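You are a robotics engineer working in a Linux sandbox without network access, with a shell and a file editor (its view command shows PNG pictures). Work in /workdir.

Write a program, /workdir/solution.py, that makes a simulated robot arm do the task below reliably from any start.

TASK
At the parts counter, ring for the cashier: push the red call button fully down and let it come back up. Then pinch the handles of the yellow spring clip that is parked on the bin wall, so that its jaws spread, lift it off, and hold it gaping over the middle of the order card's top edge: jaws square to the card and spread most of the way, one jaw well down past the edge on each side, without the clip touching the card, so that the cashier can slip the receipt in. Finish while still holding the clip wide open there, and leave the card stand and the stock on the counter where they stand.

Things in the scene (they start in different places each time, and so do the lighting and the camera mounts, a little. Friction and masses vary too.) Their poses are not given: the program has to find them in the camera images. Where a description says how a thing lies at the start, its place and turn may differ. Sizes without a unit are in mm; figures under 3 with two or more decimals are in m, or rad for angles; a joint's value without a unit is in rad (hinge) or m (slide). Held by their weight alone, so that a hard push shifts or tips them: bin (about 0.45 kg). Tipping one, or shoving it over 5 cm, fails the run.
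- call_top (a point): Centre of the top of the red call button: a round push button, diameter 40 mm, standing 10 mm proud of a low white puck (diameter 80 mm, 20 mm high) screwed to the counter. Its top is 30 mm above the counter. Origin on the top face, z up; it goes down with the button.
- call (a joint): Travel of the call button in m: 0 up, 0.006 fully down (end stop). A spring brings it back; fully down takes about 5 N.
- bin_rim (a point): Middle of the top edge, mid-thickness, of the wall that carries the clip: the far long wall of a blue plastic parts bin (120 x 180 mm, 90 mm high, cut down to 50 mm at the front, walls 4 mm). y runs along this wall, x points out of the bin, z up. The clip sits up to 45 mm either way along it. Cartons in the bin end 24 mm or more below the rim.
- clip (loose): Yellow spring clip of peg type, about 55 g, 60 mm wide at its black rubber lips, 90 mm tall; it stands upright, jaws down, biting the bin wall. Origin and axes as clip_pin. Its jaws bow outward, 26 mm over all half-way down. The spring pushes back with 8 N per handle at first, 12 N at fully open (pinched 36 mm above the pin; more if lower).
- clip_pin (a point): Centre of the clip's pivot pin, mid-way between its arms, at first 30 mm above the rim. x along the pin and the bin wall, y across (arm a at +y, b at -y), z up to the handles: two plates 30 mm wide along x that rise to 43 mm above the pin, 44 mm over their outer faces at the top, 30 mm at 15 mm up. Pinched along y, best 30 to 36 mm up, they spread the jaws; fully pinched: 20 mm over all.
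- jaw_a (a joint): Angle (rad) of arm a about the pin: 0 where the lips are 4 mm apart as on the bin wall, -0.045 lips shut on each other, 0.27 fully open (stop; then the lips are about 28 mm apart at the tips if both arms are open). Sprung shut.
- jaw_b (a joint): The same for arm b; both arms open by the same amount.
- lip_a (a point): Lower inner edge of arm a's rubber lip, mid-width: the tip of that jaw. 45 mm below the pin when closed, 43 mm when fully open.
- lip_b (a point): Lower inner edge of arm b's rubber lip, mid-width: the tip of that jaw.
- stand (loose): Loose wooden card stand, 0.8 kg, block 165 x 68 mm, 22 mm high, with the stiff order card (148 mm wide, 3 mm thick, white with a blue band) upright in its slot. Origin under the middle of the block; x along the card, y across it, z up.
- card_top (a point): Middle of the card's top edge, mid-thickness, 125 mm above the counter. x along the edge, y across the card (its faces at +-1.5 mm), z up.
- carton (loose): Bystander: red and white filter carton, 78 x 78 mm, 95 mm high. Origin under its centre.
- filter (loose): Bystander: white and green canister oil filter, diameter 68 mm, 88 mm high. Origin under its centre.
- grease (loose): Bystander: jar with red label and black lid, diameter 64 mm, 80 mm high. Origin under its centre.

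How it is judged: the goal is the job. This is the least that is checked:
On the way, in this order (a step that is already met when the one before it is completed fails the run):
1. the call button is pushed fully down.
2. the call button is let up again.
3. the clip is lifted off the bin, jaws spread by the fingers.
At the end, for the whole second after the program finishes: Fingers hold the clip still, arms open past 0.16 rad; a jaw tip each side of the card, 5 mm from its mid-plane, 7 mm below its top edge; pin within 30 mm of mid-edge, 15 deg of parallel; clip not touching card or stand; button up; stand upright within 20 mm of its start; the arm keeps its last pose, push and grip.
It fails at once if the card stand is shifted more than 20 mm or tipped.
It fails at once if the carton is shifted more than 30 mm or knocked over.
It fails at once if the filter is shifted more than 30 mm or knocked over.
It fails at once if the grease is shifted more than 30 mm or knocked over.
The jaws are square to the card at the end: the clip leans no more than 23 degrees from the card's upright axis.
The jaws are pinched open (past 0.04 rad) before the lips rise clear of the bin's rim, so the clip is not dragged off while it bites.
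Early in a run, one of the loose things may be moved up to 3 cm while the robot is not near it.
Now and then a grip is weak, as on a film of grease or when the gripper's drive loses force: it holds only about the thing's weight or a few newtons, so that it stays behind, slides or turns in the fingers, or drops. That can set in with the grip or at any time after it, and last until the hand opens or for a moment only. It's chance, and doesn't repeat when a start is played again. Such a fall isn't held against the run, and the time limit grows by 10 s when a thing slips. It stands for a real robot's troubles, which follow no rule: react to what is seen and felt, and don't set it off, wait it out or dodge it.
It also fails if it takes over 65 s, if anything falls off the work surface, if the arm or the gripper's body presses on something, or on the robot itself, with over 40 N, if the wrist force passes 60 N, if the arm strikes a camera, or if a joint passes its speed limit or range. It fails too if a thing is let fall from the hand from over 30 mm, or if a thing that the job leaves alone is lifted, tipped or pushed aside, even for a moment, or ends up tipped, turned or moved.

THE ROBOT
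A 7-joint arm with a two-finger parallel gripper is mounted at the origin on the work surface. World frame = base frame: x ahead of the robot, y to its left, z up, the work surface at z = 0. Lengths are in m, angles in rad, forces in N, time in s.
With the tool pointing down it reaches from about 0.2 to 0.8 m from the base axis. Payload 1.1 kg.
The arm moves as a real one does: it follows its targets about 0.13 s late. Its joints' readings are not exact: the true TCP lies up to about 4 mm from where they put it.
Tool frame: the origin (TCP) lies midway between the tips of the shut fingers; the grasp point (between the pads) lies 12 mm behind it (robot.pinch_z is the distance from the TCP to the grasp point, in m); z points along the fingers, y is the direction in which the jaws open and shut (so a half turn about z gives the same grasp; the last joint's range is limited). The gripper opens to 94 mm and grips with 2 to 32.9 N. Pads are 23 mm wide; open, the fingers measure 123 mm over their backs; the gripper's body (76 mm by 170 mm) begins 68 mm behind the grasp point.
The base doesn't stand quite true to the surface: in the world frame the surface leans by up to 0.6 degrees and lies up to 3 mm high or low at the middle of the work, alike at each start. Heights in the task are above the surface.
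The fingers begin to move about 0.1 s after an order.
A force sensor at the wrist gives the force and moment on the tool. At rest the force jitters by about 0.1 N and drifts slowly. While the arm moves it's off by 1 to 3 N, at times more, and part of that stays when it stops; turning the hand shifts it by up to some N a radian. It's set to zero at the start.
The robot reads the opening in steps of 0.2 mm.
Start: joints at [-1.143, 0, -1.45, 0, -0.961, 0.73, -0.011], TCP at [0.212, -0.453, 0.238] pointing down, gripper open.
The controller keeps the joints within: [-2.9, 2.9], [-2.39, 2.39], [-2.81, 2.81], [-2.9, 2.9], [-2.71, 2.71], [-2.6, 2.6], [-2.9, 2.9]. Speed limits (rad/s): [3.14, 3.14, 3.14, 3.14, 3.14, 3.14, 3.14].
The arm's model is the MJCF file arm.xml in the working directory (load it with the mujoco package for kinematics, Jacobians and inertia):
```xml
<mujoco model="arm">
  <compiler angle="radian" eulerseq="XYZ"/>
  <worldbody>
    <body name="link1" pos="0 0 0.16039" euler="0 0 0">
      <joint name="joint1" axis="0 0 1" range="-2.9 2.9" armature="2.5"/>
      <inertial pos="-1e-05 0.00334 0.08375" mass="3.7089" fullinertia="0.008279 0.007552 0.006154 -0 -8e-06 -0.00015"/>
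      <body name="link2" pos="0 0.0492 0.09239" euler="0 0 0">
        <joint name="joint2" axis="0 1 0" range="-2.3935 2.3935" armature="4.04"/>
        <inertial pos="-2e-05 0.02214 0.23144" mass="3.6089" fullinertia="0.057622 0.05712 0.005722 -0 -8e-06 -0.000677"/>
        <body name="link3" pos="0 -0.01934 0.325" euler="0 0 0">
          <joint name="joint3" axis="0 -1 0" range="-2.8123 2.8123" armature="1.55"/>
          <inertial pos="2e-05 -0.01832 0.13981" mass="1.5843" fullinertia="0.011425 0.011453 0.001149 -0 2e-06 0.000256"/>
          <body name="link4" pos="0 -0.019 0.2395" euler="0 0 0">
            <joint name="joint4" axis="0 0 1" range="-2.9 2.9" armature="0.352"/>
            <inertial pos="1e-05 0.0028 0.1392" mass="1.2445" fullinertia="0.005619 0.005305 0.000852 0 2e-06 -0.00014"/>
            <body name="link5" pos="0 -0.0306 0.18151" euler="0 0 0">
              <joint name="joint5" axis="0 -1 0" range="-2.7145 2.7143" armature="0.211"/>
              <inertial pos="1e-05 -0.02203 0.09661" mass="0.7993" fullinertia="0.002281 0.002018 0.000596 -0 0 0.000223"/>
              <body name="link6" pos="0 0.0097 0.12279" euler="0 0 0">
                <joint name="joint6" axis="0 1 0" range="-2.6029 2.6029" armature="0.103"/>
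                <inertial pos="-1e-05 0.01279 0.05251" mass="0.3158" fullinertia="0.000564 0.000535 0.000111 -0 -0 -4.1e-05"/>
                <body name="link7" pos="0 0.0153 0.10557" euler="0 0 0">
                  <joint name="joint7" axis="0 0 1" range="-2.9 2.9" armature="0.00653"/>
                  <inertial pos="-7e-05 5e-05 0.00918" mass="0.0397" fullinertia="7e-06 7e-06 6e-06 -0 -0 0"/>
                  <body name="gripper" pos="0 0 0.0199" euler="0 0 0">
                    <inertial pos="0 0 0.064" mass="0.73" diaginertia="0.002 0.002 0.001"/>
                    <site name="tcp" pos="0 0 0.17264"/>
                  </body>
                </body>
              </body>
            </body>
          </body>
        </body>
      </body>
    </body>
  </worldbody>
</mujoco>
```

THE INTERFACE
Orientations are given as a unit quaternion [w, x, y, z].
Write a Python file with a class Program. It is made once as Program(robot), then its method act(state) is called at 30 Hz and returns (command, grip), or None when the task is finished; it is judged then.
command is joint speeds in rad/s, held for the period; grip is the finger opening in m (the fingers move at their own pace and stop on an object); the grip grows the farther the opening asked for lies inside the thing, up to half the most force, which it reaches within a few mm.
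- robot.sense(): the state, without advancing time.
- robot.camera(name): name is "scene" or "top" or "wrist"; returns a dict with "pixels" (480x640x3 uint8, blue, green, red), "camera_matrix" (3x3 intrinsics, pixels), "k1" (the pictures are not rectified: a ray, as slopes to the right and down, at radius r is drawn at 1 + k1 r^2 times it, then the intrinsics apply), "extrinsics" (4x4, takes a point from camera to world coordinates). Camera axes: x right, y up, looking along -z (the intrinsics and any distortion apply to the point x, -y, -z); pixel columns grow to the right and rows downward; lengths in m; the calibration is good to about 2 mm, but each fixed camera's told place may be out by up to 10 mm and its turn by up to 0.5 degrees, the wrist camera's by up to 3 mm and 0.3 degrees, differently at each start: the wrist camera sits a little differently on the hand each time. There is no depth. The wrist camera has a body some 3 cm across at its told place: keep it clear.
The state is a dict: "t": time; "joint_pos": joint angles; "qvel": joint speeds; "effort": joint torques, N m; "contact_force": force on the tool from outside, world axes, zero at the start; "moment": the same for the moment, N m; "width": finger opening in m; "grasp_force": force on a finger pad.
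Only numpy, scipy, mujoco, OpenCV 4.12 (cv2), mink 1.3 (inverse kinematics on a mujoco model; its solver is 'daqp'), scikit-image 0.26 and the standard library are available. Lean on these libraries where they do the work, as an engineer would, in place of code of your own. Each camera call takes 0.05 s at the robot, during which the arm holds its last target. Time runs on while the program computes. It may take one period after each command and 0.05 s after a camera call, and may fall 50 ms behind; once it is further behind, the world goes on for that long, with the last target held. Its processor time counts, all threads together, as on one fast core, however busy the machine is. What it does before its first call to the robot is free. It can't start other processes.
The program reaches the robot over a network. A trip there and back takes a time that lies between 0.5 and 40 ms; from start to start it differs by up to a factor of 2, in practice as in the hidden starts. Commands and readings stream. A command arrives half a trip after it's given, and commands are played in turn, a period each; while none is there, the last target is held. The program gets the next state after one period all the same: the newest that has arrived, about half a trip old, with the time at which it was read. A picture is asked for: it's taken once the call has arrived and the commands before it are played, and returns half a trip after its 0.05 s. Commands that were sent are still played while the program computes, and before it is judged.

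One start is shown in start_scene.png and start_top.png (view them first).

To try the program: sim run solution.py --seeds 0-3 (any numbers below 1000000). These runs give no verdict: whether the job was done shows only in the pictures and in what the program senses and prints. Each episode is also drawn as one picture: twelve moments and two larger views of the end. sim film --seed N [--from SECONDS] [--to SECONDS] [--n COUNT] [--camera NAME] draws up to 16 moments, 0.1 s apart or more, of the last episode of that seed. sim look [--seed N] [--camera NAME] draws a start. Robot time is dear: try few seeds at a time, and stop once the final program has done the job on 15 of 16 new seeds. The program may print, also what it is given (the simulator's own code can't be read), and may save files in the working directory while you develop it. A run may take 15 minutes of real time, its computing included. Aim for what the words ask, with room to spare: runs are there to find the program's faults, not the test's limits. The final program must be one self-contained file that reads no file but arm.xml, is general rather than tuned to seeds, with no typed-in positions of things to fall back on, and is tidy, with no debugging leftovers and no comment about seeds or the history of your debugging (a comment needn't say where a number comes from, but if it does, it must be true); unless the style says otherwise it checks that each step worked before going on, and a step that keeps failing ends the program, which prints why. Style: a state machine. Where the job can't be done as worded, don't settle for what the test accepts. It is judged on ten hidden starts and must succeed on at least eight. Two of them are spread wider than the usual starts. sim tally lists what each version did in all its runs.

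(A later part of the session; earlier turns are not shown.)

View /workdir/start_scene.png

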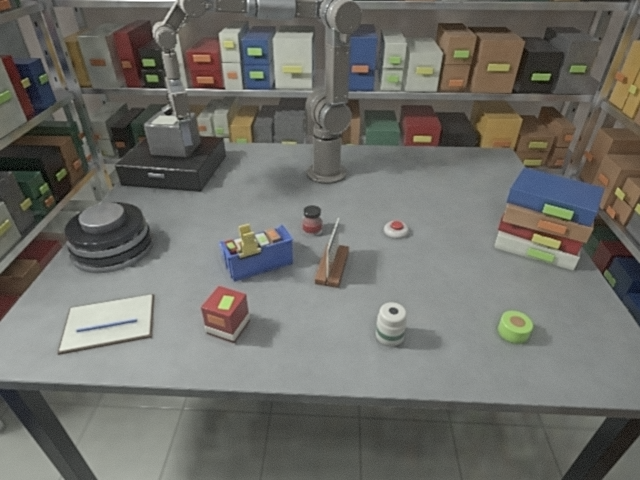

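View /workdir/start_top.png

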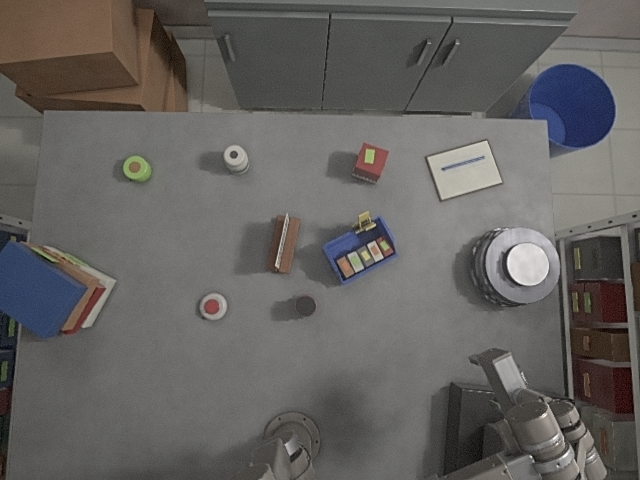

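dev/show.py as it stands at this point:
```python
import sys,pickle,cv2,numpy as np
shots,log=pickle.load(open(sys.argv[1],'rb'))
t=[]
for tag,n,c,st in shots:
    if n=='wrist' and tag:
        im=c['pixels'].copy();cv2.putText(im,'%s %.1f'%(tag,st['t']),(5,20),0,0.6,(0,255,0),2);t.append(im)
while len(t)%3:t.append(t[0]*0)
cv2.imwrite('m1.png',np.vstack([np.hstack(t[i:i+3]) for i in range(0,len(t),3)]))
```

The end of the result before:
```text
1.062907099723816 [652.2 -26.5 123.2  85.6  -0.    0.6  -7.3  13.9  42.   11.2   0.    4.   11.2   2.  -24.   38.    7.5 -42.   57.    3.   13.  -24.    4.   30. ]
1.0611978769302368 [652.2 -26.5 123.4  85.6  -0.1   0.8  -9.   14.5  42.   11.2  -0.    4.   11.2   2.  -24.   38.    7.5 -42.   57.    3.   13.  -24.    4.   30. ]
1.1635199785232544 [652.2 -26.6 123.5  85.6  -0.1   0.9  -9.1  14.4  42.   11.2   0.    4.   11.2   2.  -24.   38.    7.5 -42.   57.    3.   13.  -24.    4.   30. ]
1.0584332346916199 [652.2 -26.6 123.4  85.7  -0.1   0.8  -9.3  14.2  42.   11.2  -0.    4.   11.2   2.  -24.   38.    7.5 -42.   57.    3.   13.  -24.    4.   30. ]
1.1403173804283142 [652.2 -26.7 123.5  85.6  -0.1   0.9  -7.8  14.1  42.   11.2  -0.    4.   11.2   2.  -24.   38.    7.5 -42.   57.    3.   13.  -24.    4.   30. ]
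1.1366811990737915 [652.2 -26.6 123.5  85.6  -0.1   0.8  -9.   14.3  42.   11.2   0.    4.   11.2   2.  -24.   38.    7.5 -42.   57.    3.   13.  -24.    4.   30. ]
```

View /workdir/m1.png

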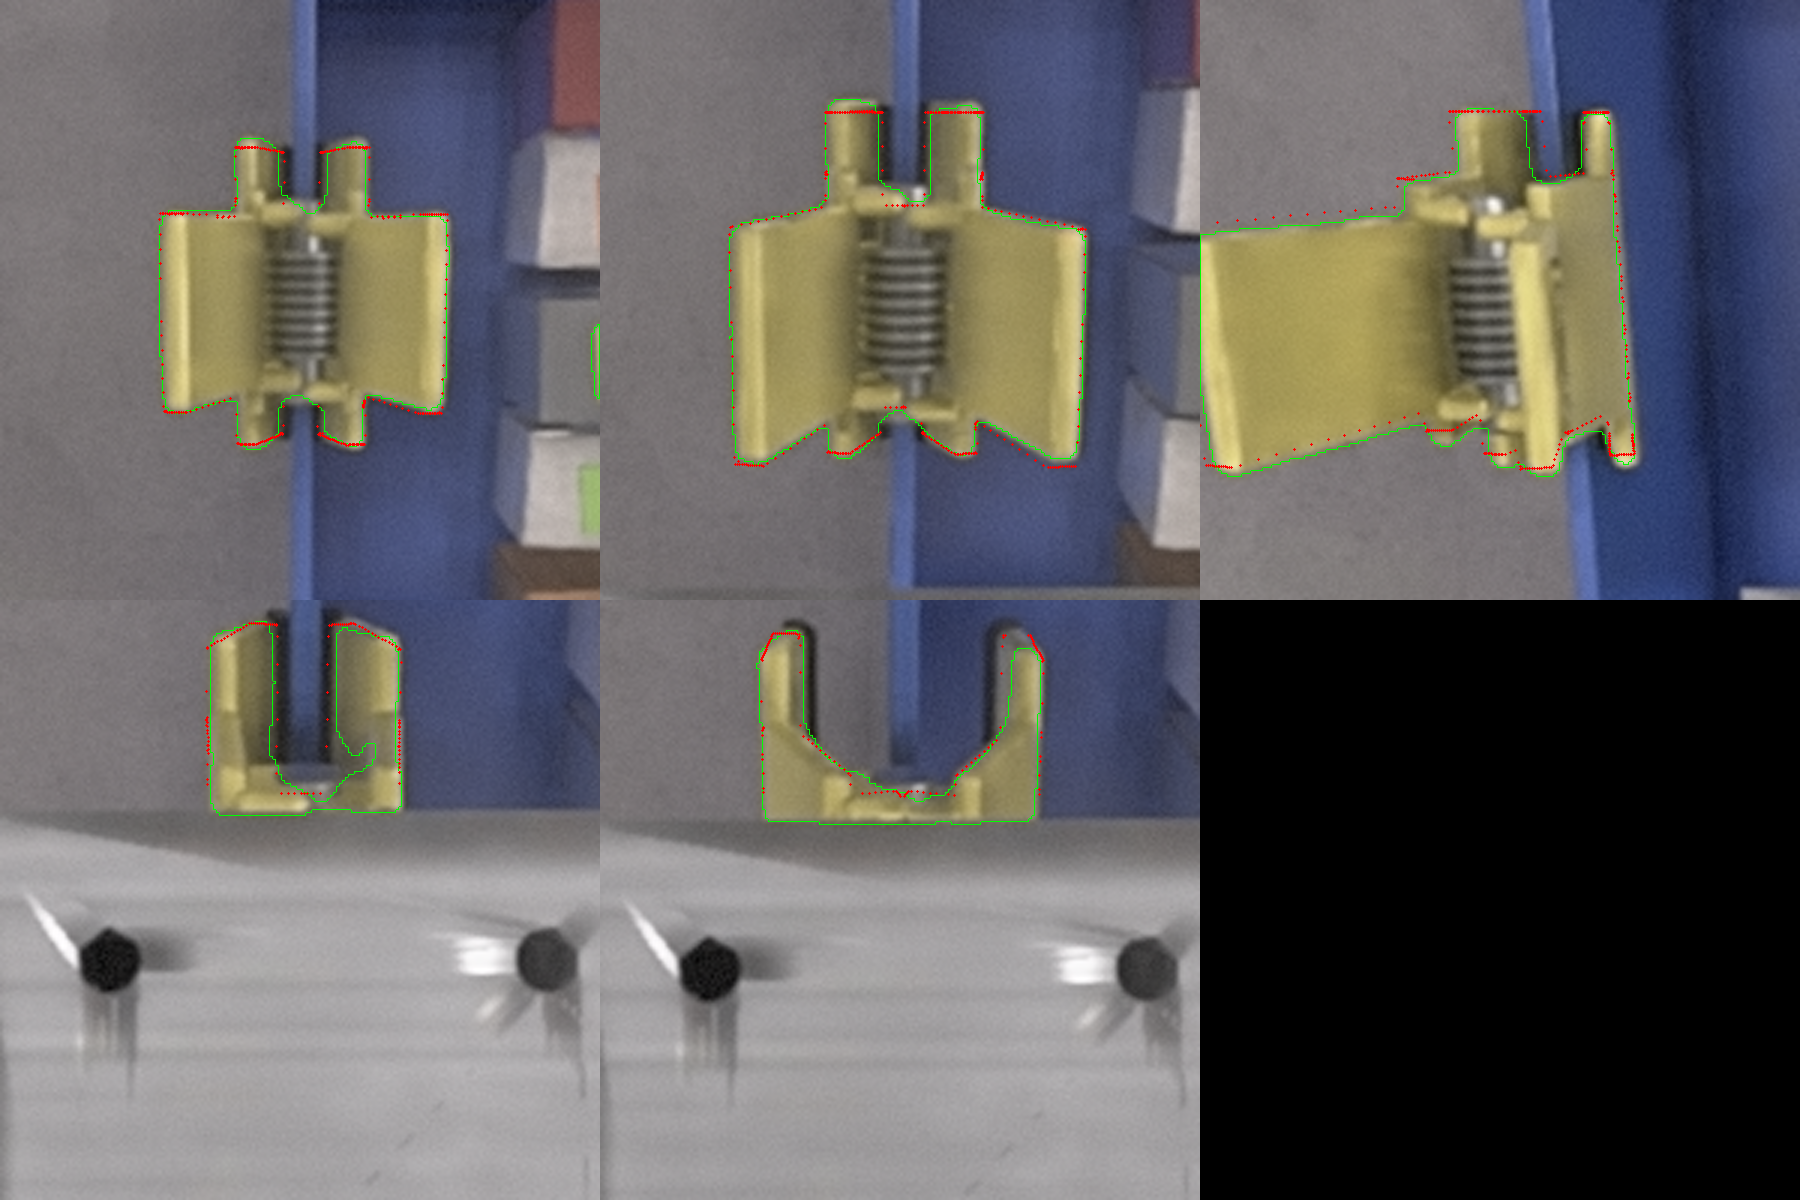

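```bash
cd /workdir; cat > solution.py <<'E'
"""Ring the call button, then hold the spring clip gaping over the order card.

The overhead camera gives rough places. The wrist camera refines each one just
before it is used, by fitting the outline of a box model to a colour mask.
Program is a state machine: every state is a generator that yields one joint
target per control period and returns the next state.
"""
from collections import Counter
from enum import Enum, auto

import cv2
import mink
import mujoco
import numpy as np
from scipy.ndimage import map_coordinates
from scipy.optimize import least_squares
from scipy.spatial.transform import Rotation, Slerp

cv2.setNumThreads(1)

DT = 1 / 30
UP = np.array([0.0, 0.0, 1.0])

# The things, in m and rad.
BUTTON_TOP = 0.030
BUTTON_TRAVEL = 0.006
PIN_HEIGHT = 0.120          # of the clip parked on the bin wall
PINCH_ABOVE_PIN = 0.033
LIP_BELOW_PIN = 0.043
JAW_OPEN = 0.26
BIN_SIZE = (0.180, 0.120)
BLOCK_SIZE = (0.165, 0.068, 0.022)
CARD_TOP = 0.125
CARD_WIDTH = 0.148
LIP_DEPTH = 0.022           # how far the lips end below the card's top edge

# The hand, in m and N.
OPEN = 0.094
AROUND_HANDLES = 0.064
PINCHED_WIDTH = (0.017, 0.024)
FIRM_GRIP = 11.0
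PRESS_FORCE = 9.0
BUMP_FORCE = 4.0
TRAVEL_HEIGHT = 0.25
CARRY_HEIGHT = 0.22
SWING_SPEEDS = np.array([0.7, 0.5, 0.5, 1.0, 1.0, 1.0, 1.2])    # mean, rad/s
WRIST_LIMIT = 2.75

COLOURS = {                 # HSV ranges in a white-balanced picture
    "red": [((0, 70, 40), (4, 255, 255)), ((170, 70, 40), (180, 255, 255))],
    "wood": [((3, 50, 25), (16, 255, 255))],
    "yellow": [((18, 45, 45), (33, 255, 255))],
    "blue": [((103, 55, 20), (127, 255, 255))],
}


# ---------------------------------------------------------------- geometry

def heading(yaw):
    return np.array([np.cos(yaw), np.sin(yaw), 0.0])


def bearing(vector):
    return np.arctan2(vector[1], vector[0])


def wrap(angle, period=2 * np.pi):
    return (angle + period / 2) % period - period / 2


def pose(position, rotvec=(0.0, 0.0, 0.0)):
    frame = np.eye(4)
    frame[:3, :3] = cv2.Rodrigues(np.array(rotvec, float))[0]
    frame[:3, 3] = position
    return frame


def apply(frame, points):
    return points @ frame[:3, :3].T + frame[:3, 3]


def at_height(point, z):
    return np.array([point[0], point[1], z])


def hand_down(position, yaw):
    """Tool pose with the fingers pointing down and the tool's x axis at yaw."""
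    return pose(position, yaw * UP) @ np.diag([1.0, -1.0, -1.0, 1.0])


def hand_yaw(position, axis_yaw):
    """Of the two hand yaws along an axis, the one that turns the last joint least."""
    neutral = bearing(position) + np.pi
    return neutral + wrap(axis_yaw - neutral, np.pi)


def ease(seconds):
    """Minimum-jerk progress from 0 to 1, one value per period."""
    steps = int(np.ceil(seconds / DT))
    u = np.arange(1, steps + 1) / steps
    return np.minimum(u ** 3 * (10 - 15 * u + 6 * u ** 2), 1.0)


# ---------------------------------------------------------------- box models

BOX_EDGES = np.array([(a, a | bit) for a in range(8) for bit in (1, 2, 4) if not a & bit])


def plate(top, bottom, width, thickness=4.0):
    """Corners in m of a plate whose outer face runs between two (y, z) points in mm."""
    top, bottom = np.array(top, float), np.array(bottom, float)
    along = (top - bottom) / np.linalg.norm(top - bottom)
    inward = np.array([-along[1], along[0]])
    return np.array([[x, *(end + depth * inward)] for x in (-width / 2, width / 2)
                     for end in (top, bottom) for depth in (0, thickness)]) / 1000


def clip_boxes(jaw_angle):
    """The yellow parts of the clip in the pin's frame: handle, hub, upper and lower jaw."""
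    arm = np.array([plate((22, 42), (11.2, 0), 30), plate((11.2, 4), (11.2, -3), 30, 11.2),
                    plate((11.2, 2), (13, -24), 38), plate((13, -24), (8, -41), 58)])
    arm = apply(pose((0, 0, 0), (jaw_angle, 0, 0)), arm)
    return np.concatenate([arm, arm * [-1, -1, 1]])


BLOCK = np.array([[[x, y, z] for x in (-0.5, 0.5) for y in (-0.5, 0.5) for z in (0, 1)]]) * BLOCK_SIZE


# ---------------------------------------------------------------- vision

class View:
    """One white-balanced picture with its calibration."""

    PALM_SLOPE = 0.03       # below this ray slope the hand fills the wrist picture

    def __init__(self, shot, on_wrist):
        self.matrix = np.asarray(shot["camera_matrix"], float)
        self.k1 = shot["k1"]
        self.frame = np.asarray(shot["extrinsics"], float) @ np.diag([1.0, -1.0, -1.0, 1.0])
        sample = shot["pixels"][::8, ::8].reshape(-1, 3).astype(float)
        grey = np.median(sample[np.ptp(sample, axis=1) < 0.2 * sample.max(axis=1)], axis=0)
        balanced = cv2.transform(shot["pixels"], np.diag(grey.mean() / grey))
        self.hsv = cv2.cvtColor(cv2.GaussianBlur(balanced, (3, 3), 0), cv2.COLOR_BGR2HSV)
        self.clear = np.zeros(self.hsv.shape[:2], np.uint8)
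        last_row = int(self.matrix[1, 2] + self.PALM_SLOPE * self.matrix[1, 1]) if on_wrist else -3
        self.clear[3:last_row, 3:-3] = 1

    def project(self, points):
        local = (np.asarray(points) - self.frame[:3, 3]) @ self.frame[:3, :3]
        slopes = local[..., :2] / local[..., 2:]
        slopes = slopes * (1 + self.k1 * (slopes ** 2).sum(axis=-1, keepdims=True))
        return slopes * self.matrix.diagonal()[:2] + self.matrix[:2, 2]

    def on_level(self, pixels, z):
        """Where the rays through these pixels meet the level plane at height z."""
        slopes = cv2.undistortPoints(np.asarray(pixels, float).reshape(-1, 1, 2), self.matrix,
                                     np.array([self.k1, 0, 0, 0]))[:, 0]
        rays = np.column_stack([slopes, np.ones(len(slopes))]) @ self.frame[:3, :3].T
        return self.frame[:3, 3] + rays * (z - self.frame[2, 3]) / rays[:, 2:]

    def mask(self, colour):
        return np.bitwise_or.reduce([cv2.inRange(self.hsv, *span) for span in COLOURS[colour]]) // 255

    def silhouette(self, boxes):
        mask = np.zeros_like(self.clear)
        for corners in self.project(boxes):
            cv2.fillConvexPoly(mask, cv2.convexHull((corners * 16).astype(np.int32)), 1, shift=4)
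        return mask


def sample(image, pixels, order=0):
    return map_coordinates(image, pixels.T[::-1], order=order, mode="nearest")


def grown(mask, size):
    return cv2.dilate(mask, np.ones((size, size), np.uint8))


def blobs(mask, least, join=1):
    """Pixel lists of the mask's patches, joined across gaps narrower than join."""
    _, labels, stats, _ = cv2.connectedComponentsWithStats(grown(mask, join))
    found = []
    for label in np.flatnonzero(stats[1:, cv2.CC_STAT_AREA] >= least) + 1:
        x, y, w, h = stats[label, :4]
        window = np.s_[y:y + h, x:x + w]
        rows, columns = np.nonzero((labels[window] == label) & (mask[window] > 0))
        if len(rows) >= least:
            found.append(np.column_stack([columns + x, rows + y]).astype(np.int32))
    return found


def footprint(points):
    """Centre, length, breadth and yaw of the smallest rectangle around level points."""
    centre, (length, breadth), degrees = cv2.minAreaRect((points[:, :2] * 1000).astype(np.float32))
    if length < breadth:
        length, breadth, degrees = breadth, length, degrees + 90
    return np.array([*centre, 0.0]) / 1000, length / 1000, breadth / 1000, np.radians(degrees)


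def in_reach(point):
    return point[0] > 0 and 0.2 < np.hypot(point[0], point[1]) < 0.85


def find_button(view):
    """Centre of the red disc of the button's size with the whitest ring around it."""
    found = []
    for pixels in blobs(view.mask("red"), least=40):
        centre, length, breadth, _ = footprint(view.on_level(pixels, BUTTON_TOP))
        if in_reach(centre) and breadth > 0.028 and length < 0.055:
            ring = view.project([at_height(centre, 0.02) + 0.032 * heading(a) for a in np.arange(0, 6.2, 0.3)])
            whiteness = np.mean(sample(view.hsv[..., 1], ring) < 60) * np.median(sample(view.hsv[..., 2], ring))
            found.append((whiteness, at_height(centre, BUTTON_TOP)))
    return max(found, key=lambda item: item[0])[1] if found else None


def find_stand(view):
    """Rough (x, y, z, yaw) of the wooden block; the card may hide half its breadth."""
    wood = cv2.morphologyEx(view.mask("wood"), cv2.MORPH_OPEN, np.ones((2, 2), np.uint8))
    gaudy = grown(view.mask("red") | view.mask("blue"), 7)
    found = []
    for patch in blobs(wood, least=100, join=9):
        centre, length, breadth, yaw = footprint(view.on_level(patch, BLOCK_SIZE[2]))
        miss = abs(length - BLOCK_SIZE[0]) + 0.5 * abs(breadth - BLOCK_SIZE[1]) + 0.1 * sample(gaudy, patch).mean()
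        if in_reach(centre) and miss < 0.06:
            found.append((miss, np.array([*centre, yaw])))
    return min(found, key=lambda item: item[0])[1] if found else None


def find_parked_clip(view):
    """Rough (x, y, z, yaw) of the clip's pin on the bin wall, and the bin's centre."""
    yellow = [(len(patch), view.on_level(patch, PIN_HEIGHT).mean(axis=0))
              for patch in blobs(view.mask("yellow"), least=40, join=3)]
    found = []
    for patch in blobs(view.mask("blue"), least=300, join=5):
        centre, length, breadth, yaw = footprint(view.on_level(patch, 0.07))
        if not in_reach(centre) or abs(length - BIN_SIZE[0]) + abs(breadth - BIN_SIZE[1]) > 0.11:
            continue
        for area, pin in yellow:
            along, across = (abs((pin - centre) @ heading(yaw + turn)) for turn in (0, np.pi / 2))
            if along < 0.08 and 0.03 < across < 0.1:
                found.append((area, np.array([*pin, yaw]), centre))
    return max(found, key=lambda item: item[0])[1:] if found else (None, None)


class Sighting:
    """A thing's mask in one view, with the signed distance to its outline in pixels."""

    def __init__(self, view, mask, clear=None):
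        self.view, self.mask = view, mask
        self.clear = view.clear if clear is None else clear
        distance = cv2.distanceTransform(1 - mask, cv2.DIST_L2, 5) - cv2.distanceTransform(mask, cv2.DIST_L2, 5)
        self.distance = distance - 0.5 * np.sign(distance)

    def on_outline(self, boxes, points):
        """Which of the points lie on the boxes' outline, in a clear part of the picture."""
        inside = cv2.distanceTransform(self.view.silhouette(boxes), cv2.DIST_L2, 3)
        pixels = self.view.project(points)
        return (sample(inside, pixels, order=1) < 1.3) & (sample(self.clear, pixels) > 0)

    def overlap(self, boxes):
        model = self.view.silhouette(boxes)
        return np.count_nonzero(model & self.mask & self.clear) / max(np.count_nonzero((model | self.mask) & self.clear), 1)


def fit_outline(boxes, place, sightings, guess, spread, expected=None):
    """Parameters x for which the boxes at pose place(x) fill the sightings, and the worst overlap.

    x is drawn toward the expected values (by default the guess), each within its spread.
    """
    u = np.linspace(0.03, 0.97, 12 if len(boxes) > 1 else 40)[:, None]
    points = (boxes[:, BOX_EDGES[:, 0], None] * (1 - u) + boxes[:, BOX_EDGES[:, 1], None] * u).reshape(-1, 3)
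    x, spread = np.array(guess, float), np.array(spread)
    expected = x if expected is None else expected
    for tolerance in (8.0, 3.0, 1.5, 1.0):
        frame = place(x)
        outlines = [points[s.on_outline(apply(frame, boxes), apply(frame, points))] for s in sightings]

        def residuals(trial):
            frame = place(trial)
            gaps = np.concatenate([sample(s.distance, s.view.project(apply(frame, outline)), order=1)
                                   for s, outline in zip(sightings, outlines)])
            damped = tolerance * np.sign(gaps) * np.sqrt(np.log1p((gaps / tolerance) ** 2))
            return np.concatenate([damped * 3 / np.sqrt(max(len(gaps), 1)), (trial - expected) / spread])

        x = least_squares(residuals, x, x_scale=spread, max_nfev=10, ftol=1e-3).x
    return x, min(s.overlap(apply(place(x), boxes)) for s in sightings)


def upright(x):
    """Pose for the parameters (x, y, z, yaw)."""
    return pose(x[:3], x[3] * UP)


def nearest_patch(view, patches, point, within):
    """The largest patch that appears within a distance of a point, or None."""
    near = [patch for patch in patches
            if np.linalg.norm(view.on_level(patch.mean(axis=0), point[2])[0] - point) < within]
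    return max(near, key=len, default=None)


def sight_clip(view, pin, within=0.06):
    """The clip's sighting near a point and the centre of its mask at that height."""
    patch = nearest_patch(view, blobs(view.mask("yellow"), least=300, join=7), pin, within)
    if patch is None:
        return None, None
    mask = np.zeros_like(view.clear)
    mask[patch[:, 1], patch[:, 0]] = 1
    mask = cv2.morphologyEx(mask, cv2.MORPH_CLOSE, np.ones((5, 5), np.uint8))
    cv2.drawContours(mask, cv2.findContours(mask, cv2.RETR_EXTERNAL, cv2.CHAIN_APPROX_SIMPLE)[0], -1, 1, -1)
    return Sighting(view, mask), view.on_level(patch.mean(axis=0), pin[2])[0]


def sight_block(view, stand):
    """The sighting of the stand's block, with the card's gap filled and a held clip left out."""
    wood = cv2.morphologyEx(view.mask("wood"), cv2.MORPH_OPEN, np.ones((5, 5), np.uint8))
    frame = np.linalg.inv(upright(stand))
    halves = []
    for patch in blobs(wood, least=400):
        points = apply(frame, view.on_level(patch[::7], stand[2] + BLOCK_SIZE[2]))
        if abs(points[:, 0].mean()) < 0.1 and abs(points[:, 1].mean()) < 0.075 and footprint(points)[1] > 0.06:
            halves.append(patch)
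    if not halves:
        return None
    mask = np.zeros_like(view.clear)
    cv2.fillConvexPoly(mask, cv2.convexHull(np.concatenate(sorted(halves, key=len)[-2:])), 1)
    hidden = grown(cv2.morphologyEx(view.mask("yellow"), cv2.MORPH_OPEN, np.ones((5, 5), np.uint8)), 15)
    return Sighting(view, mask, view.clear & (1 - hidden))


def roomiest_yaw(view, button, stand, pin):
    """Hand yaw at the button that keeps the hand's body and camera farthest from other things."""
    value = view.hsv[::3, ::3, 2]
    rows, columns = np.nonzero((view.hsv[::3, ::3, 1] > 55) | (value < 0.4 * np.median(value)))
    things = view.on_level(3 * np.column_stack([columns, rows]), 0.1) - button
    span = np.hypot(things[:, 0], things[:, 1])
    card = stand[:3] + np.outer(np.linspace(-0.5, 0.5, 15), CARD_WIDTH * heading(stand[3]))
    clip = apply(upright(pin), clip_boxes(0.0).reshape(-1, 3))
    tall = np.concatenate([card, clip]) - button
    things = things[(span > 0.055) & (span < 0.25)]

    def room(points, yaw):
        x, y = points @ heading(yaw), points @ heading(yaw + np.pi / 2)
        body = np.hypot(np.maximum(abs(x) - 0.038, 0), np.maximum(abs(y) - 0.085, 0))
        camera = np.hypot(x + 0.07, y) - 0.025
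        return np.minimum(body, camera).min(initial=0.05)

    neutral = bearing(button) + np.pi
    return max(neutral + np.linspace(-1.75, 1.75, 15),
               key=lambda yaw: 3 * room(tall, yaw) + room(things, yaw) - 0.002 * abs(yaw - neutral))


# ---------------------------------------------------------------- kinematics

class Arm:
    POSTURE = np.array([0.0, 0.3, -1.2, 0.0, -0.9, 0.73, 0.0])

    def __init__(self):
        model = mujoco.MjModel.from_xml_path("arm.xml")
        self.configuration = mink.Configuration(model)
        self.reach = mink.FrameTask("tcp", "site", position_cost=1.0, orientation_cost=0.3)
        self.posture = mink.PostureTask(model, cost=[0, 0, 0, 0.02, 0, 0.01, 0])
        self.posture.set_target(self.POSTURE)
        self.limits = [mink.ConfigurationLimit(model, min_distance_from_limits=0.05)]

    def tool(self, q):
        self.configuration.update(q)
        return self.configuration.get_transform_frame_to_world("tcp", "site").as_matrix()

    def follow(self, goal, q):
        """Joints for a tool pose close to that of q."""
        return self._iterate(goal, q, [self.reach], damping=1e-4, steps=2)

    def solve(self, goal):
        """Joints for any tool pose, elbow up."""
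        q = self.POSTURE.copy()
        q[0] = bearing(goal[:3, 3])
        q[6] = np.clip(wrap(q[0] + np.pi / 2 - bearing(goal[:3, 1])), -WRIST_LIMIT, WRIST_LIMIT)
        return self._iterate(goal, q, [self.reach, self.posture], damping=1e-3, steps=25)

    def _iterate(self, goal, q, tasks, damping, steps):
        self.configuration.update(q)
        self.reach.set_target(mink.SE3.from_matrix(goal))
        for _ in range(steps):
            step = mink.solve_ik(self.configuration, tasks, 1.0, "daqp", damping, limits=self.limits)
            self.configuration.integrate_inplace(step, 1.0)
        return self.configuration.q.copy()


# ---------------------------------------------------------------- state machine

class State(Enum):
    SURVEY = auto()
    AIM_BUTTON = auto()
    RING = auto()
    MEASURE_STAND = auto()
    MEASURE_CLIP = auto()
    PINCH = auto()
    LIFT = auto()
    CARRY = auto()
    LOWER = auto()
    VERIFY = auto()
    DONE = auto()


class Fault(Exception):
    """A step did not work; the machine goes on in the given state."""

    def __init__(self, reason, resume):
        super().__init__(reason)
        self.resume = resume


class Program:
    MAX_FAULTS = 3          # per state

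    def __init__(self, robot):
        self.robot = robot
        self.arm = Arm()
        self.machine = self.run()
        self.sensed = None
        self.target = None
        self.grip = OPEN
        self.rung = False
        self.button = self.button_yaw = None
        self.stand = self.pin = self.bin_centre = None      # stand and pin are (x, y, z, yaw)
        self.clip_in_hand = None

    def act(self, state):
        self.sensed = state
        if self.target is None:
            self.target = np.array(state["joint_pos"], float)
        target = next(self.machine, None)
        if target is None:
            return None
        command = (target - self.target) / DT
        self.target = target
        return command, self.grip

    def run(self):
        state, faults = State.SURVEY, Counter()
        while state is not State.DONE:
            try:
                state = yield from getattr(self, state.name.lower())()
            except Fault as fault:
                faults[state] += 1
                print(f"{self.sensed['t']:.1f} s, {state.name}: {fault}")
                if faults[state] >= self.MAX_FAULTS:
                    print(f"Giving up: {state.name} keeps failing.")
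                    return
                state = fault.resume
        print(f"{self.sensed['t']:.1f} s: holding the clip open over the card.")

    # ------------------------------------------------------------ sensing

    def tool(self):
        return self.arm.tool(self.sensed["joint_pos"])

    def force(self):
        return np.array(self.sensed["contact_force"], float)

    def look(self, camera):
        return View(self.robot.camera(camera), on_wrist=camera == "wrist")

    def pinched(self):
        return PINCHED_WIDTH[0] < self.sensed["width"] < PINCHED_WIDTH[1] and self.sensed["grasp_force"] > FIRM_GRIP

    # ------------------------------------------------------------ motion

    def wait(self, seconds):
        for _ in range(round(seconds / DT)):
            yield self.target

    def settle(self):
        """Wait for the arm to catch up; returns the mean wrist force at rest."""
        yield from self.wait(0.23)
        forces = []
        for target in self.wait(0.13):
            yield target
            forces.append(self.force())
        return np.mean(forces, axis=0)

    def swing(self, goal):
        """Joint-space move for long ways above the things."""
        start, end = self.target, self.arm.solve(goal)
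        for share in ease(max(0.6, np.max(np.abs(end - start) / SWING_SPEEDS))):
            yield start + share * (end - start)

    def line(self, goal, speed):
        """Straight move of the tool at a mean speed."""
        start = self.arm.tool(self.target)
        turns = Rotation.from_matrix([start[:3, :3], goal[:3, :3]])
        shift = goal[:3, 3] - start[:3, 3]
        seconds = max(0.4, np.linalg.norm(shift) / speed, (turns[0].inv() * turns[1]).magnitude() / 0.8)
        shares = ease(seconds)
        for share, rotvec in zip(shares, Slerp([0, 1], turns)(shares).as_rotvec()):
            yield self.arm.follow(pose(start[:3, 3] + share * shift, rotvec), self.target)

    def rise(self, height, speed=0.15):
        goal = self.arm.tool(self.target)
        if goal[2, 3] < height - 0.005:
            goal[2, 3] = height
            yield from self.line(goal, speed)

    def guarded(self, motion, rest_force):
        """Play a motion until something pushes up on the hand; returns whether it ran to its end."""
        pushed = 0
        for target in motion:
            pushed = pushed + 1 if (self.force() - rest_force)[2] > BUMP_FORCE else 0
            if pushed >= 2:
                return False
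            yield target
        return True

    def move_fingers(self, width, speed):
        while self.grip != width:
            self.grip = float(np.clip(width, self.grip - speed * DT, self.grip + speed * DT))
            yield self.target

    def view_from(self, position, yaw, far=False):
        """Bring the hand to rest at a pose; returns the wrist camera's view."""
        goal = hand_down(position, yaw)
        yield from self.swing(goal) if far else self.line(goal, 0.12)
        yield from self.settle()
        return self.look("wrist")

    # ------------------------------------------------------------ states

    def survey(self):
        """Find everything roughly from above, with the arm off to one side."""
        if self.button is not None:
            yield from self.rise(TRAVEL_HEIGHT)
            yield from self.swing(hand_down(self.lookout, bearing(self.lookout) + np.pi))
            yield from self.settle()
        else:
            self.lookout = at_height(self.tool()[:3, 3], TRAVEL_HEIGHT)
        view = self.look("top")
        button, stand, (pin, bin_centre) = find_button(view), find_stand(view), find_parked_clip(view)
        missing = [name for name, thing in (("button", button), ("stand", stand), ("clip", pin)) if thing is None]
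        if missing:
            yield from self.wait(0.3)
            raise Fault(f"the overhead camera shows no {' or '.join(missing)}", State.SURVEY)
        self.button, self.stand, self.pin, self.bin_centre = button, stand, pin, bin_centre
        self.button_yaw = roomiest_yaw(view, button, stand, pin)
        return State.MEASURE_STAND if self.rung else State.AIM_BUTTON

    def aim_button(self):
        self.grip = 0.0
        yaw = self.button_yaw
        view = yield from self.view_from(at_height(self.button, 0.22) + 0.02 * heading(yaw), yaw, far=True)
        button = find_button(view)
        if button is None or np.linalg.norm(button - self.button) > 0.05:
            raise Fault("the wrist camera does not see the button", State.SURVEY)
        self.button = button
        return State.RING

    def ring(self):
        """Push the button to its end stop with the shut fingers, then let it up."""
        yaw = self.button_yaw
        yield from self.line(hand_down(at_height(self.button, 0.2), yaw), 0.12)
        rest = yield from self.settle()
        free = yield from self.guarded(self.line(hand_down(self.button + 0.012 * UP, yaw), 0.1), rest + 3 * UP)
        rest = yield from self.settle()
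        height, push = 0.012, 0.0
        while free and push < PRESS_FORCE and height > -BUTTON_TRAVEL - 0.014:
            height -= (0.012 if push < 1.5 else 0.005) * DT
            yield self.arm.follow(hand_down(self.button + height * UP, yaw), self.target)
            push = (self.force() - rest)[2]
        push = ((yield from self.settle()) - rest)[2]
        self.press_z = self.tool()[2, 3]
        at_stop = push > 0.8 * PRESS_FORCE and abs(self.tool()[2, 3] - (BUTTON_TOP - BUTTON_TRAVEL)) < 0.012
        yield from self.rise(BUTTON_TOP + 0.02, 0.05)
        yield from self.rise(TRAVEL_HEIGHT, 0.2)
        if not at_stop:
            raise Fault("the button's end stop was not felt", State.AIM_BUTTON)
        self.rung = True
        return State.MEASURE_STAND

    def measure_stand(self):
        """Fit the stand's block in two views, one from each side of the card."""
        self.grip = OPEN
        yaw = hand_yaw(self.stand, self.stand[3])
        self.stand[3] = yaw
        sightings = []
        for side in (-1, 1):
            eye = at_height(self.stand, TRAVEL_HEIGHT) + 0.04 * heading(yaw) + side * 0.05 * heading(yaw + np.pi / 2)
            view = yield from self.view_from(eye, yaw, far=side < 0)
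            sightings.append(sight_block(view, self.stand))
        if None in sightings:
            raise Fault("the wrist camera does not see the stand", State.SURVEY)
        rows, columns = np.nonzero(sightings[1].mask[::4, ::4])
        centre, _, _, seen_yaw = footprint(view.on_level(4 * np.column_stack([columns, rows]), BLOCK_SIZE[2]))
        guess = [*centre, yaw + wrap(seen_yaw - yaw, np.pi)]
        stand, overlap = fit_outline(BLOCK, upright, sightings, guess, [0.05, 0.05, 0.005, 0.3])
        self.note("stand", stand, overlap)
        if overlap < 0.8:
            raise Fault("the stand's outline does not fit", State.SURVEY)
        self.stand = stand
        return State.MEASURE_CLIP

    def measure_clip(self):
        """Fit the parked clip in two views: from over the bin and from over its wall."""
        self.grip = OPEN
        yield from self.rise(0.22)
        self.pin[3] = hand_yaw(self.pin, self.pin[3])
        sightings = []
        for offset, height in ((0.06, TRAVEL_HEIGHT), (0.0, 0.21)):
            yaw = self.pin[3]
            inward = heading(yaw + np.pi / 2)
            inward *= np.sign(inward @ (self.bin_centre - self.pin[:3]))
            eye = at_height(self.pin, height) + 0.05 * heading(yaw) + offset * inward
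            view = yield from self.view_from(eye, yaw, far=not sightings)
            sighting, centre = sight_clip(view, at_height(self.pin, PIN_HEIGHT + 0.01))
            if sighting is None:
                raise Fault("the wrist camera does not see the clip", State.SURVEY)
            sightings.append(sighting)
            guesses = [[*at_height(centre, PIN_HEIGHT), yaw + turn] for turn in (-0.25, 0, 0.25)] if offset else [self.pin]
            self.pin, overlap = max((fit_outline(clip_boxes(0.0), upright, sightings, guess, [0.03, 0.03, 0.005, 0.3],
                                                 np.array([*at_height(guess, PIN_HEIGHT), guess[3]]))
                                     for guess in guesses), key=lambda fit: fit[1])
            self.note("clip", self.pin, overlap)
        if overlap < 0.7:
            raise Fault("the clip's outline does not fit", State.MEASURE_CLIP)
        return State.PINCH

    def pinch(self):
        """Lower the open fingers around the handles and squeeze them until the jaws are wide."""
        self.grip = AROUND_HANDLES
        grasp = hand_down(self.pin[:3] + (PINCH_ABOVE_PIN - self.robot.pinch_z) * UP, self.pin[3])
        yield from self.line(pose(0.04 * UP) @ grasp, 0.1)
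        rest = yield from self.settle()
        if not (yield from self.guarded(self.line(grasp, 0.05), rest)):
            raise Fault("the fingers bumped into something", State.MEASURE_CLIP)
        yield from self.settle()
        self.clip_in_hand = np.linalg.inv(self.tool()) @ upright(self.pin)
        yield from self.move_fingers(0.048, 0.1)
        yield from self.move_fingers(0.008, 0.04)
        self.grip = 0.0
        yield from self.wait(0.3)
        self.snap("pinched")
        if not self.pinched():
            yield from self.move_fingers(AROUND_HANDLES, 0.05)
            yield from self.wait(0.3)
            raise Fault("the pinch did not spread the jaws", State.MEASURE_CLIP)
        return State.LIFT

    def lift(self):
        yield from self.rise(CARRY_HEIGHT, 0.08)
        yield from self.settle()
        self.snap("lifted")
        return State.CARRY

    def over_card(self, clearance):
        """Tool pose that puts the lips a given height above the middle of the card's top edge."""
        pin = upright(self.stand + [0, 0, CARD_TOP + LIP_BELOW_PIN + clearance, 0])
        return pin @ np.linalg.inv(self.clip_in_hand)

    def carry(self):
        yield from self.swing(self.over_card(0.03))
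        yield from self.settle()
        self.snap("over")
        sighting = sight_block(self.look("wrist"), self.stand)
        if sighting is not None:
            stand, overlap = fit_outline(BLOCK, upright, [sighting], self.stand, [0.03, 0.03, 0.0001, 0.3])
            self.note("stand again", stand, overlap)
            if overlap > 0.8:
                self.stand = stand
        return State.LOWER

    def lower(self):
        yield from self.line(self.over_card(0.012), 0.05)
        rest = yield from self.settle()
        yield from self.guarded(self.line(self.over_card(-LIP_DEPTH), 0.035), rest)
        yield from self.settle()
        return State.VERIFY

    def verify(self):
        self.snap("end")
        yield from self.wait(0.1)
        return State.DONE
E
cat > dev/hooks.py <<'E'

import pickle as _pk, glob as _gl
np.set_printoptions(precision=4, suppress=True, linewidth=200)
_P = Program
class Program(_P):
    def __init__(s, robot):
        s.shots=[]; s.log=[]; s.tag=''
        class R:
            pinch_z=robot.pinch_z
            def sense(_): return robot.sense()
            def camera(_, n):
                c=robot.camera(n); s.shots.append((s.tag,n,c,s.sensed)); return c
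        _P.__init__(s,R())
        for st in State:
            if hasattr(s,st.name.lower()):
                def mk(f,name):
                    def g():
                        s.tag=name; return (yield from f())
                    return g
                setattr(s,st.name.lower(),mk(getattr(s,st.name.lower()),st.name))
    def note(s,*a): print('   %.1f'%s.sensed['t'],*[round(x,3) if isinstance(x,float) else x for x in a])
    def snap(s,tag):
        o=s.tag; s.tag=tag; s.robot.camera('wrist'); s.robot.camera('scene'); s.tag=o
        print('   %.1f'%s.sensed['t'],tag,'w=%.4f F=%.1f'%(s.sensed['width'],s.sensed['grasp_force']))
    def act(s,st):
        try: r=_P.act(s,st)
        except Exception:
            import traceback; traceback.print_exc(); r=None
        s.log.append((st,s.target.copy(),s.grip,s.tag))
        if r is None:
            f='/workdir/dev/runs/r_%d.pkl'%int(s.shots[0][2]['camera_matrix'][0,0]*1000)
            _pk.dump((s.shots,s.log),open(f,'wb')); print('   saved',f,'button',s.button,getattr(s,'press_z',None))
        return r
E
mkdir -p dev/runs; cat solution.py dev/hooks.py > dev/dbg.py; sim run dev/dbg.py --seeds 2-3
```

```text
seed 2: ran (25.77 s)
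  peaks (forces smoothed over 0.04 s; joint_speed as a share of its limit): {'wrist_N': 11.28, 'joint_speed': 0.69}
  printed:
       11.8 stand [0.6761 0.0215 0.002  2.3024] 0.981
       13.8 clip [0.5361 0.2824 0.1208 4.6001] 0.938
       14.7 clip [0.536  0.2825 0.1213 4.5972] 0.937
       18.4 pinched w=0.0198 F=16.4
       19.9 lifted w=0.0198 F=16.4
       21.9 over w=0.0198 F=16.4
       21.9 stand again [0.6769 0.0211 0.002  2.2981] 0.988
       24.2 end w=0.0198 F=16.4
    24.5 s: holding the clip open over the card.
       saved /workdir/dev/runs/r_414093.pkl button [ 0.4563 -0.1909  0.03  ] 0.024967003778953667
seed 3: ran (25.72 s)
  peaks (forces smoothed over 0.04 s; joint_speed as a share of its limit): {'wrist_N': 10.62, 'joint_speed': 0.68}
  printed:
       12.9 stand [ 0.5796 -0.3375  0.0033  2.8755] 0.97
       14.3 clip [0.6876 0.0633 0.1234 4.6792] 0.957
       15.2 clip [0.688  0.0628 0.1228 4.6786] 0.945
       18.9 pinched w=0.0197 F=16.4
       20.4 lifted w=0.0197 F=16.4
       21.9 over w=0.0197 F=16.4
       21.9 stand again [ 0.5812 -0.3385  0.0033  2.8681] 0.986
       24.2 end w=0.0197 F=16.4
    24.4 s: holding the clip open over the card.
       saved /workdir/dev/runs/r_414093.pkl button [0.5413 0.3092 0.03  ] 0.025220941372678385
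seed 2 drawn, picture: /workdir/pics/film_5_2.png
seed 3 drawn, picture: /workdir/pics/film_5_3.png
2 run
```

```bash
cd /workdir; sed -i "s|f='/workdir/dev/runs/r_%d.pkl'%int(s.shots\[0\]\[2\]\['camera_matrix'\]\[0,0\]\*1000)|f='/workdir/dev/runs/r_%d.pkl'%int(abs(s.shots[0][2]['extrinsics'][0,3])*1e6)|" dev/hooks.py; python dev/show.py dev/runs/r_414093.pkl; python - <<'E'
import pickle,numpy as np,sys
sys.path.insert(0,'/workdir')
from solution import *
np.set_printoptions(precision=2,suppress=True)
sh,log=pickle.load(open('/workdir/dev/runs/r_414093.pkl','rb'))
a=Arm()
for st,q,g,tag in log[::2]:
    z=a.tool(st['joint_pos'])[2,3]
    if z<0.044: print('%.2f z=%.4f zt=%.4f'%(st['t'],z,a.tool(q)[2,3]),st['contact_force'])
E
```

View /workdir/m1.png

```text
5.26 z=0.0436 zt=0.0420 [-1.57 -0.28 -0.08]
5.33 z=0.0434 zt=0.0420 [-1.56 -0.11 -0.11]
5.39 z=0.0433 zt=0.0420 [-1.81 -0.15 -0.03]
5.46 z=0.0433 zt=0.0420 [-1.7  -0.25  0.07]
5.53 z=0.0433 zt=0.0420 [-1.51 -0.23 -0.1 ]
5.59 z=0.0432 zt=0.0416 [-1.7  -0.16 -0.05]
5.66 z=0.0432 zt=0.0408 [-1.71 -0.2  -0.06]
5.72 z=0.0430 zt=0.0400 [-1.75 -0.61  0.49]
5.79 z=0.0423 zt=0.0392 [-1.69 -0.07 -0.01]
5.86 z=0.0412 zt=0.0384 [-1.71 -0.23 -0.11]
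5.92 z=0.0402 zt=0.0376 [-2.03 -0.   -0.14]
5.99 z=0.0394 zt=0.0368 [-1.92  0.   -0.06]
6.06 z=0.0386 zt=0.0360 [-1.93 -0.25  0.19]
6.12 z=0.0379 zt=0.0352 [-1.67 -0.23 -0.09]
6.19 z=0.0371 zt=0.0344 [-1.48 -0.11  0.21]
6.26 z=0.0363 zt=0.0336 [-1.58  0.06  0.12]
6.33 z=0.0355 zt=0.0328 [-1.77 -0.09  0.03]
6.39 z=0.0348 zt=0.0320 [-1.67 -0.05 -0.1 ]
6.46 z=0.0340 zt=0.0312 [-1.57 -0.19 -0.  ]
6.53 z=0.0331 zt=0.0304 [-1.95 -0.1  -0.  ]
6.59 z=0.0323 zt=0.0296 [-1.53 -0.06  0.27]
6.66 z=0.0316 zt=0.0288 [-1.79  0.23  0.02]
6.72 z=0.0309 zt=0.0282 [-1.86 -0.31  1.53]
6.79 z=0.0304 zt=0.0279 [-2.08 -0.47  1.88]
6.86 z=0.0298 zt=0.0276 [-2.29 -0.52  2.07]
6.92 z=0.0293 zt=0.0272 [-2.23 -0.76  2.45]
6.99 z=0.0289 zt=0.0269 [-2.15 -1.    2.56]
7.06 z=0.0286 zt=0.0266 [-2.24 -0.99  3.03]
7.12 z=0.0282 zt=0.0262 [-2.43 -1.    2.85]
7.19 z=0.0278 zt=0.0259 [-2.57 -1.11  3.27]
7.26 z=0.0275 zt=0.0256 [-2.33 -1.22  3.35]
7.33 z=0.0271 zt=0.0252 [-2.31 -1.36  3.67]
7.39 z=0.0268 zt=0.0249 [-2.54 -1.27  3.93]
7.46 z=0.0265 zt=0.0246 [-2.76 -1.32  3.98]
7.53 z=0.0261 zt=0.0242 [-2.49 -1.45  4.12]
7.59 z=0.0258 zt=0.0239 [-2.67 -1.59  4.44]
7.66 z=0.0254 zt=0.0236 [-2.61 -1.54  4.66]
7.72 z=0.0253 zt=0.0232 [-3.7  -0.84  7.32]
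7.79 z=0.0253 zt=0.0229 [-3.84 -0.86  7.58]
7.86 z=0.0253 zt=0.0227 [-4.24 -1.04  9.01]
7.92 z=0.0252 zt=0.0227 [-4.44 -1.51  9.95]
7.99 z=0.0252 zt=0.0227 [-4.35 -1.35 10.11]
8.06 z=0.0252 zt=0.0227 [-4.38 -1.38 10.21]
8.12 z=0.0252 zt=0.0227 [-4.32 -1.53 10.1 ]
8.19 z=0.0252 zt=0.0227 [-4.48 -1.65 10.15]
8.26 z=0.0252 zt=0.0231 [-4.77 -1.28 10.32]
8.32 z=0.0252 zt=0.0251 [-4.6  -1.37  9.94]
8.39 z=0.0252 zt=0.0293 [-4.48 -1.5  10.21]
8.46 z=0.0252 zt=0.0349 [-4.62 -1.44 10.25]
8.53 z=0.0253 zt=0.0408 [-2.15 -0.07  8.65]
8.59 z=0.0261 zt=0.0458 [0.64 1.96 3.78]
8.66 z=0.0296 zt=0.0489 [0.52 1.8  1.76]
8.72 z=0.0347 zt=0.0499 [-1.87 -0.46 -0.62]
8.79 z=0.0399 zt=0.0501 [-1.87 -0.16 -0.08]
```

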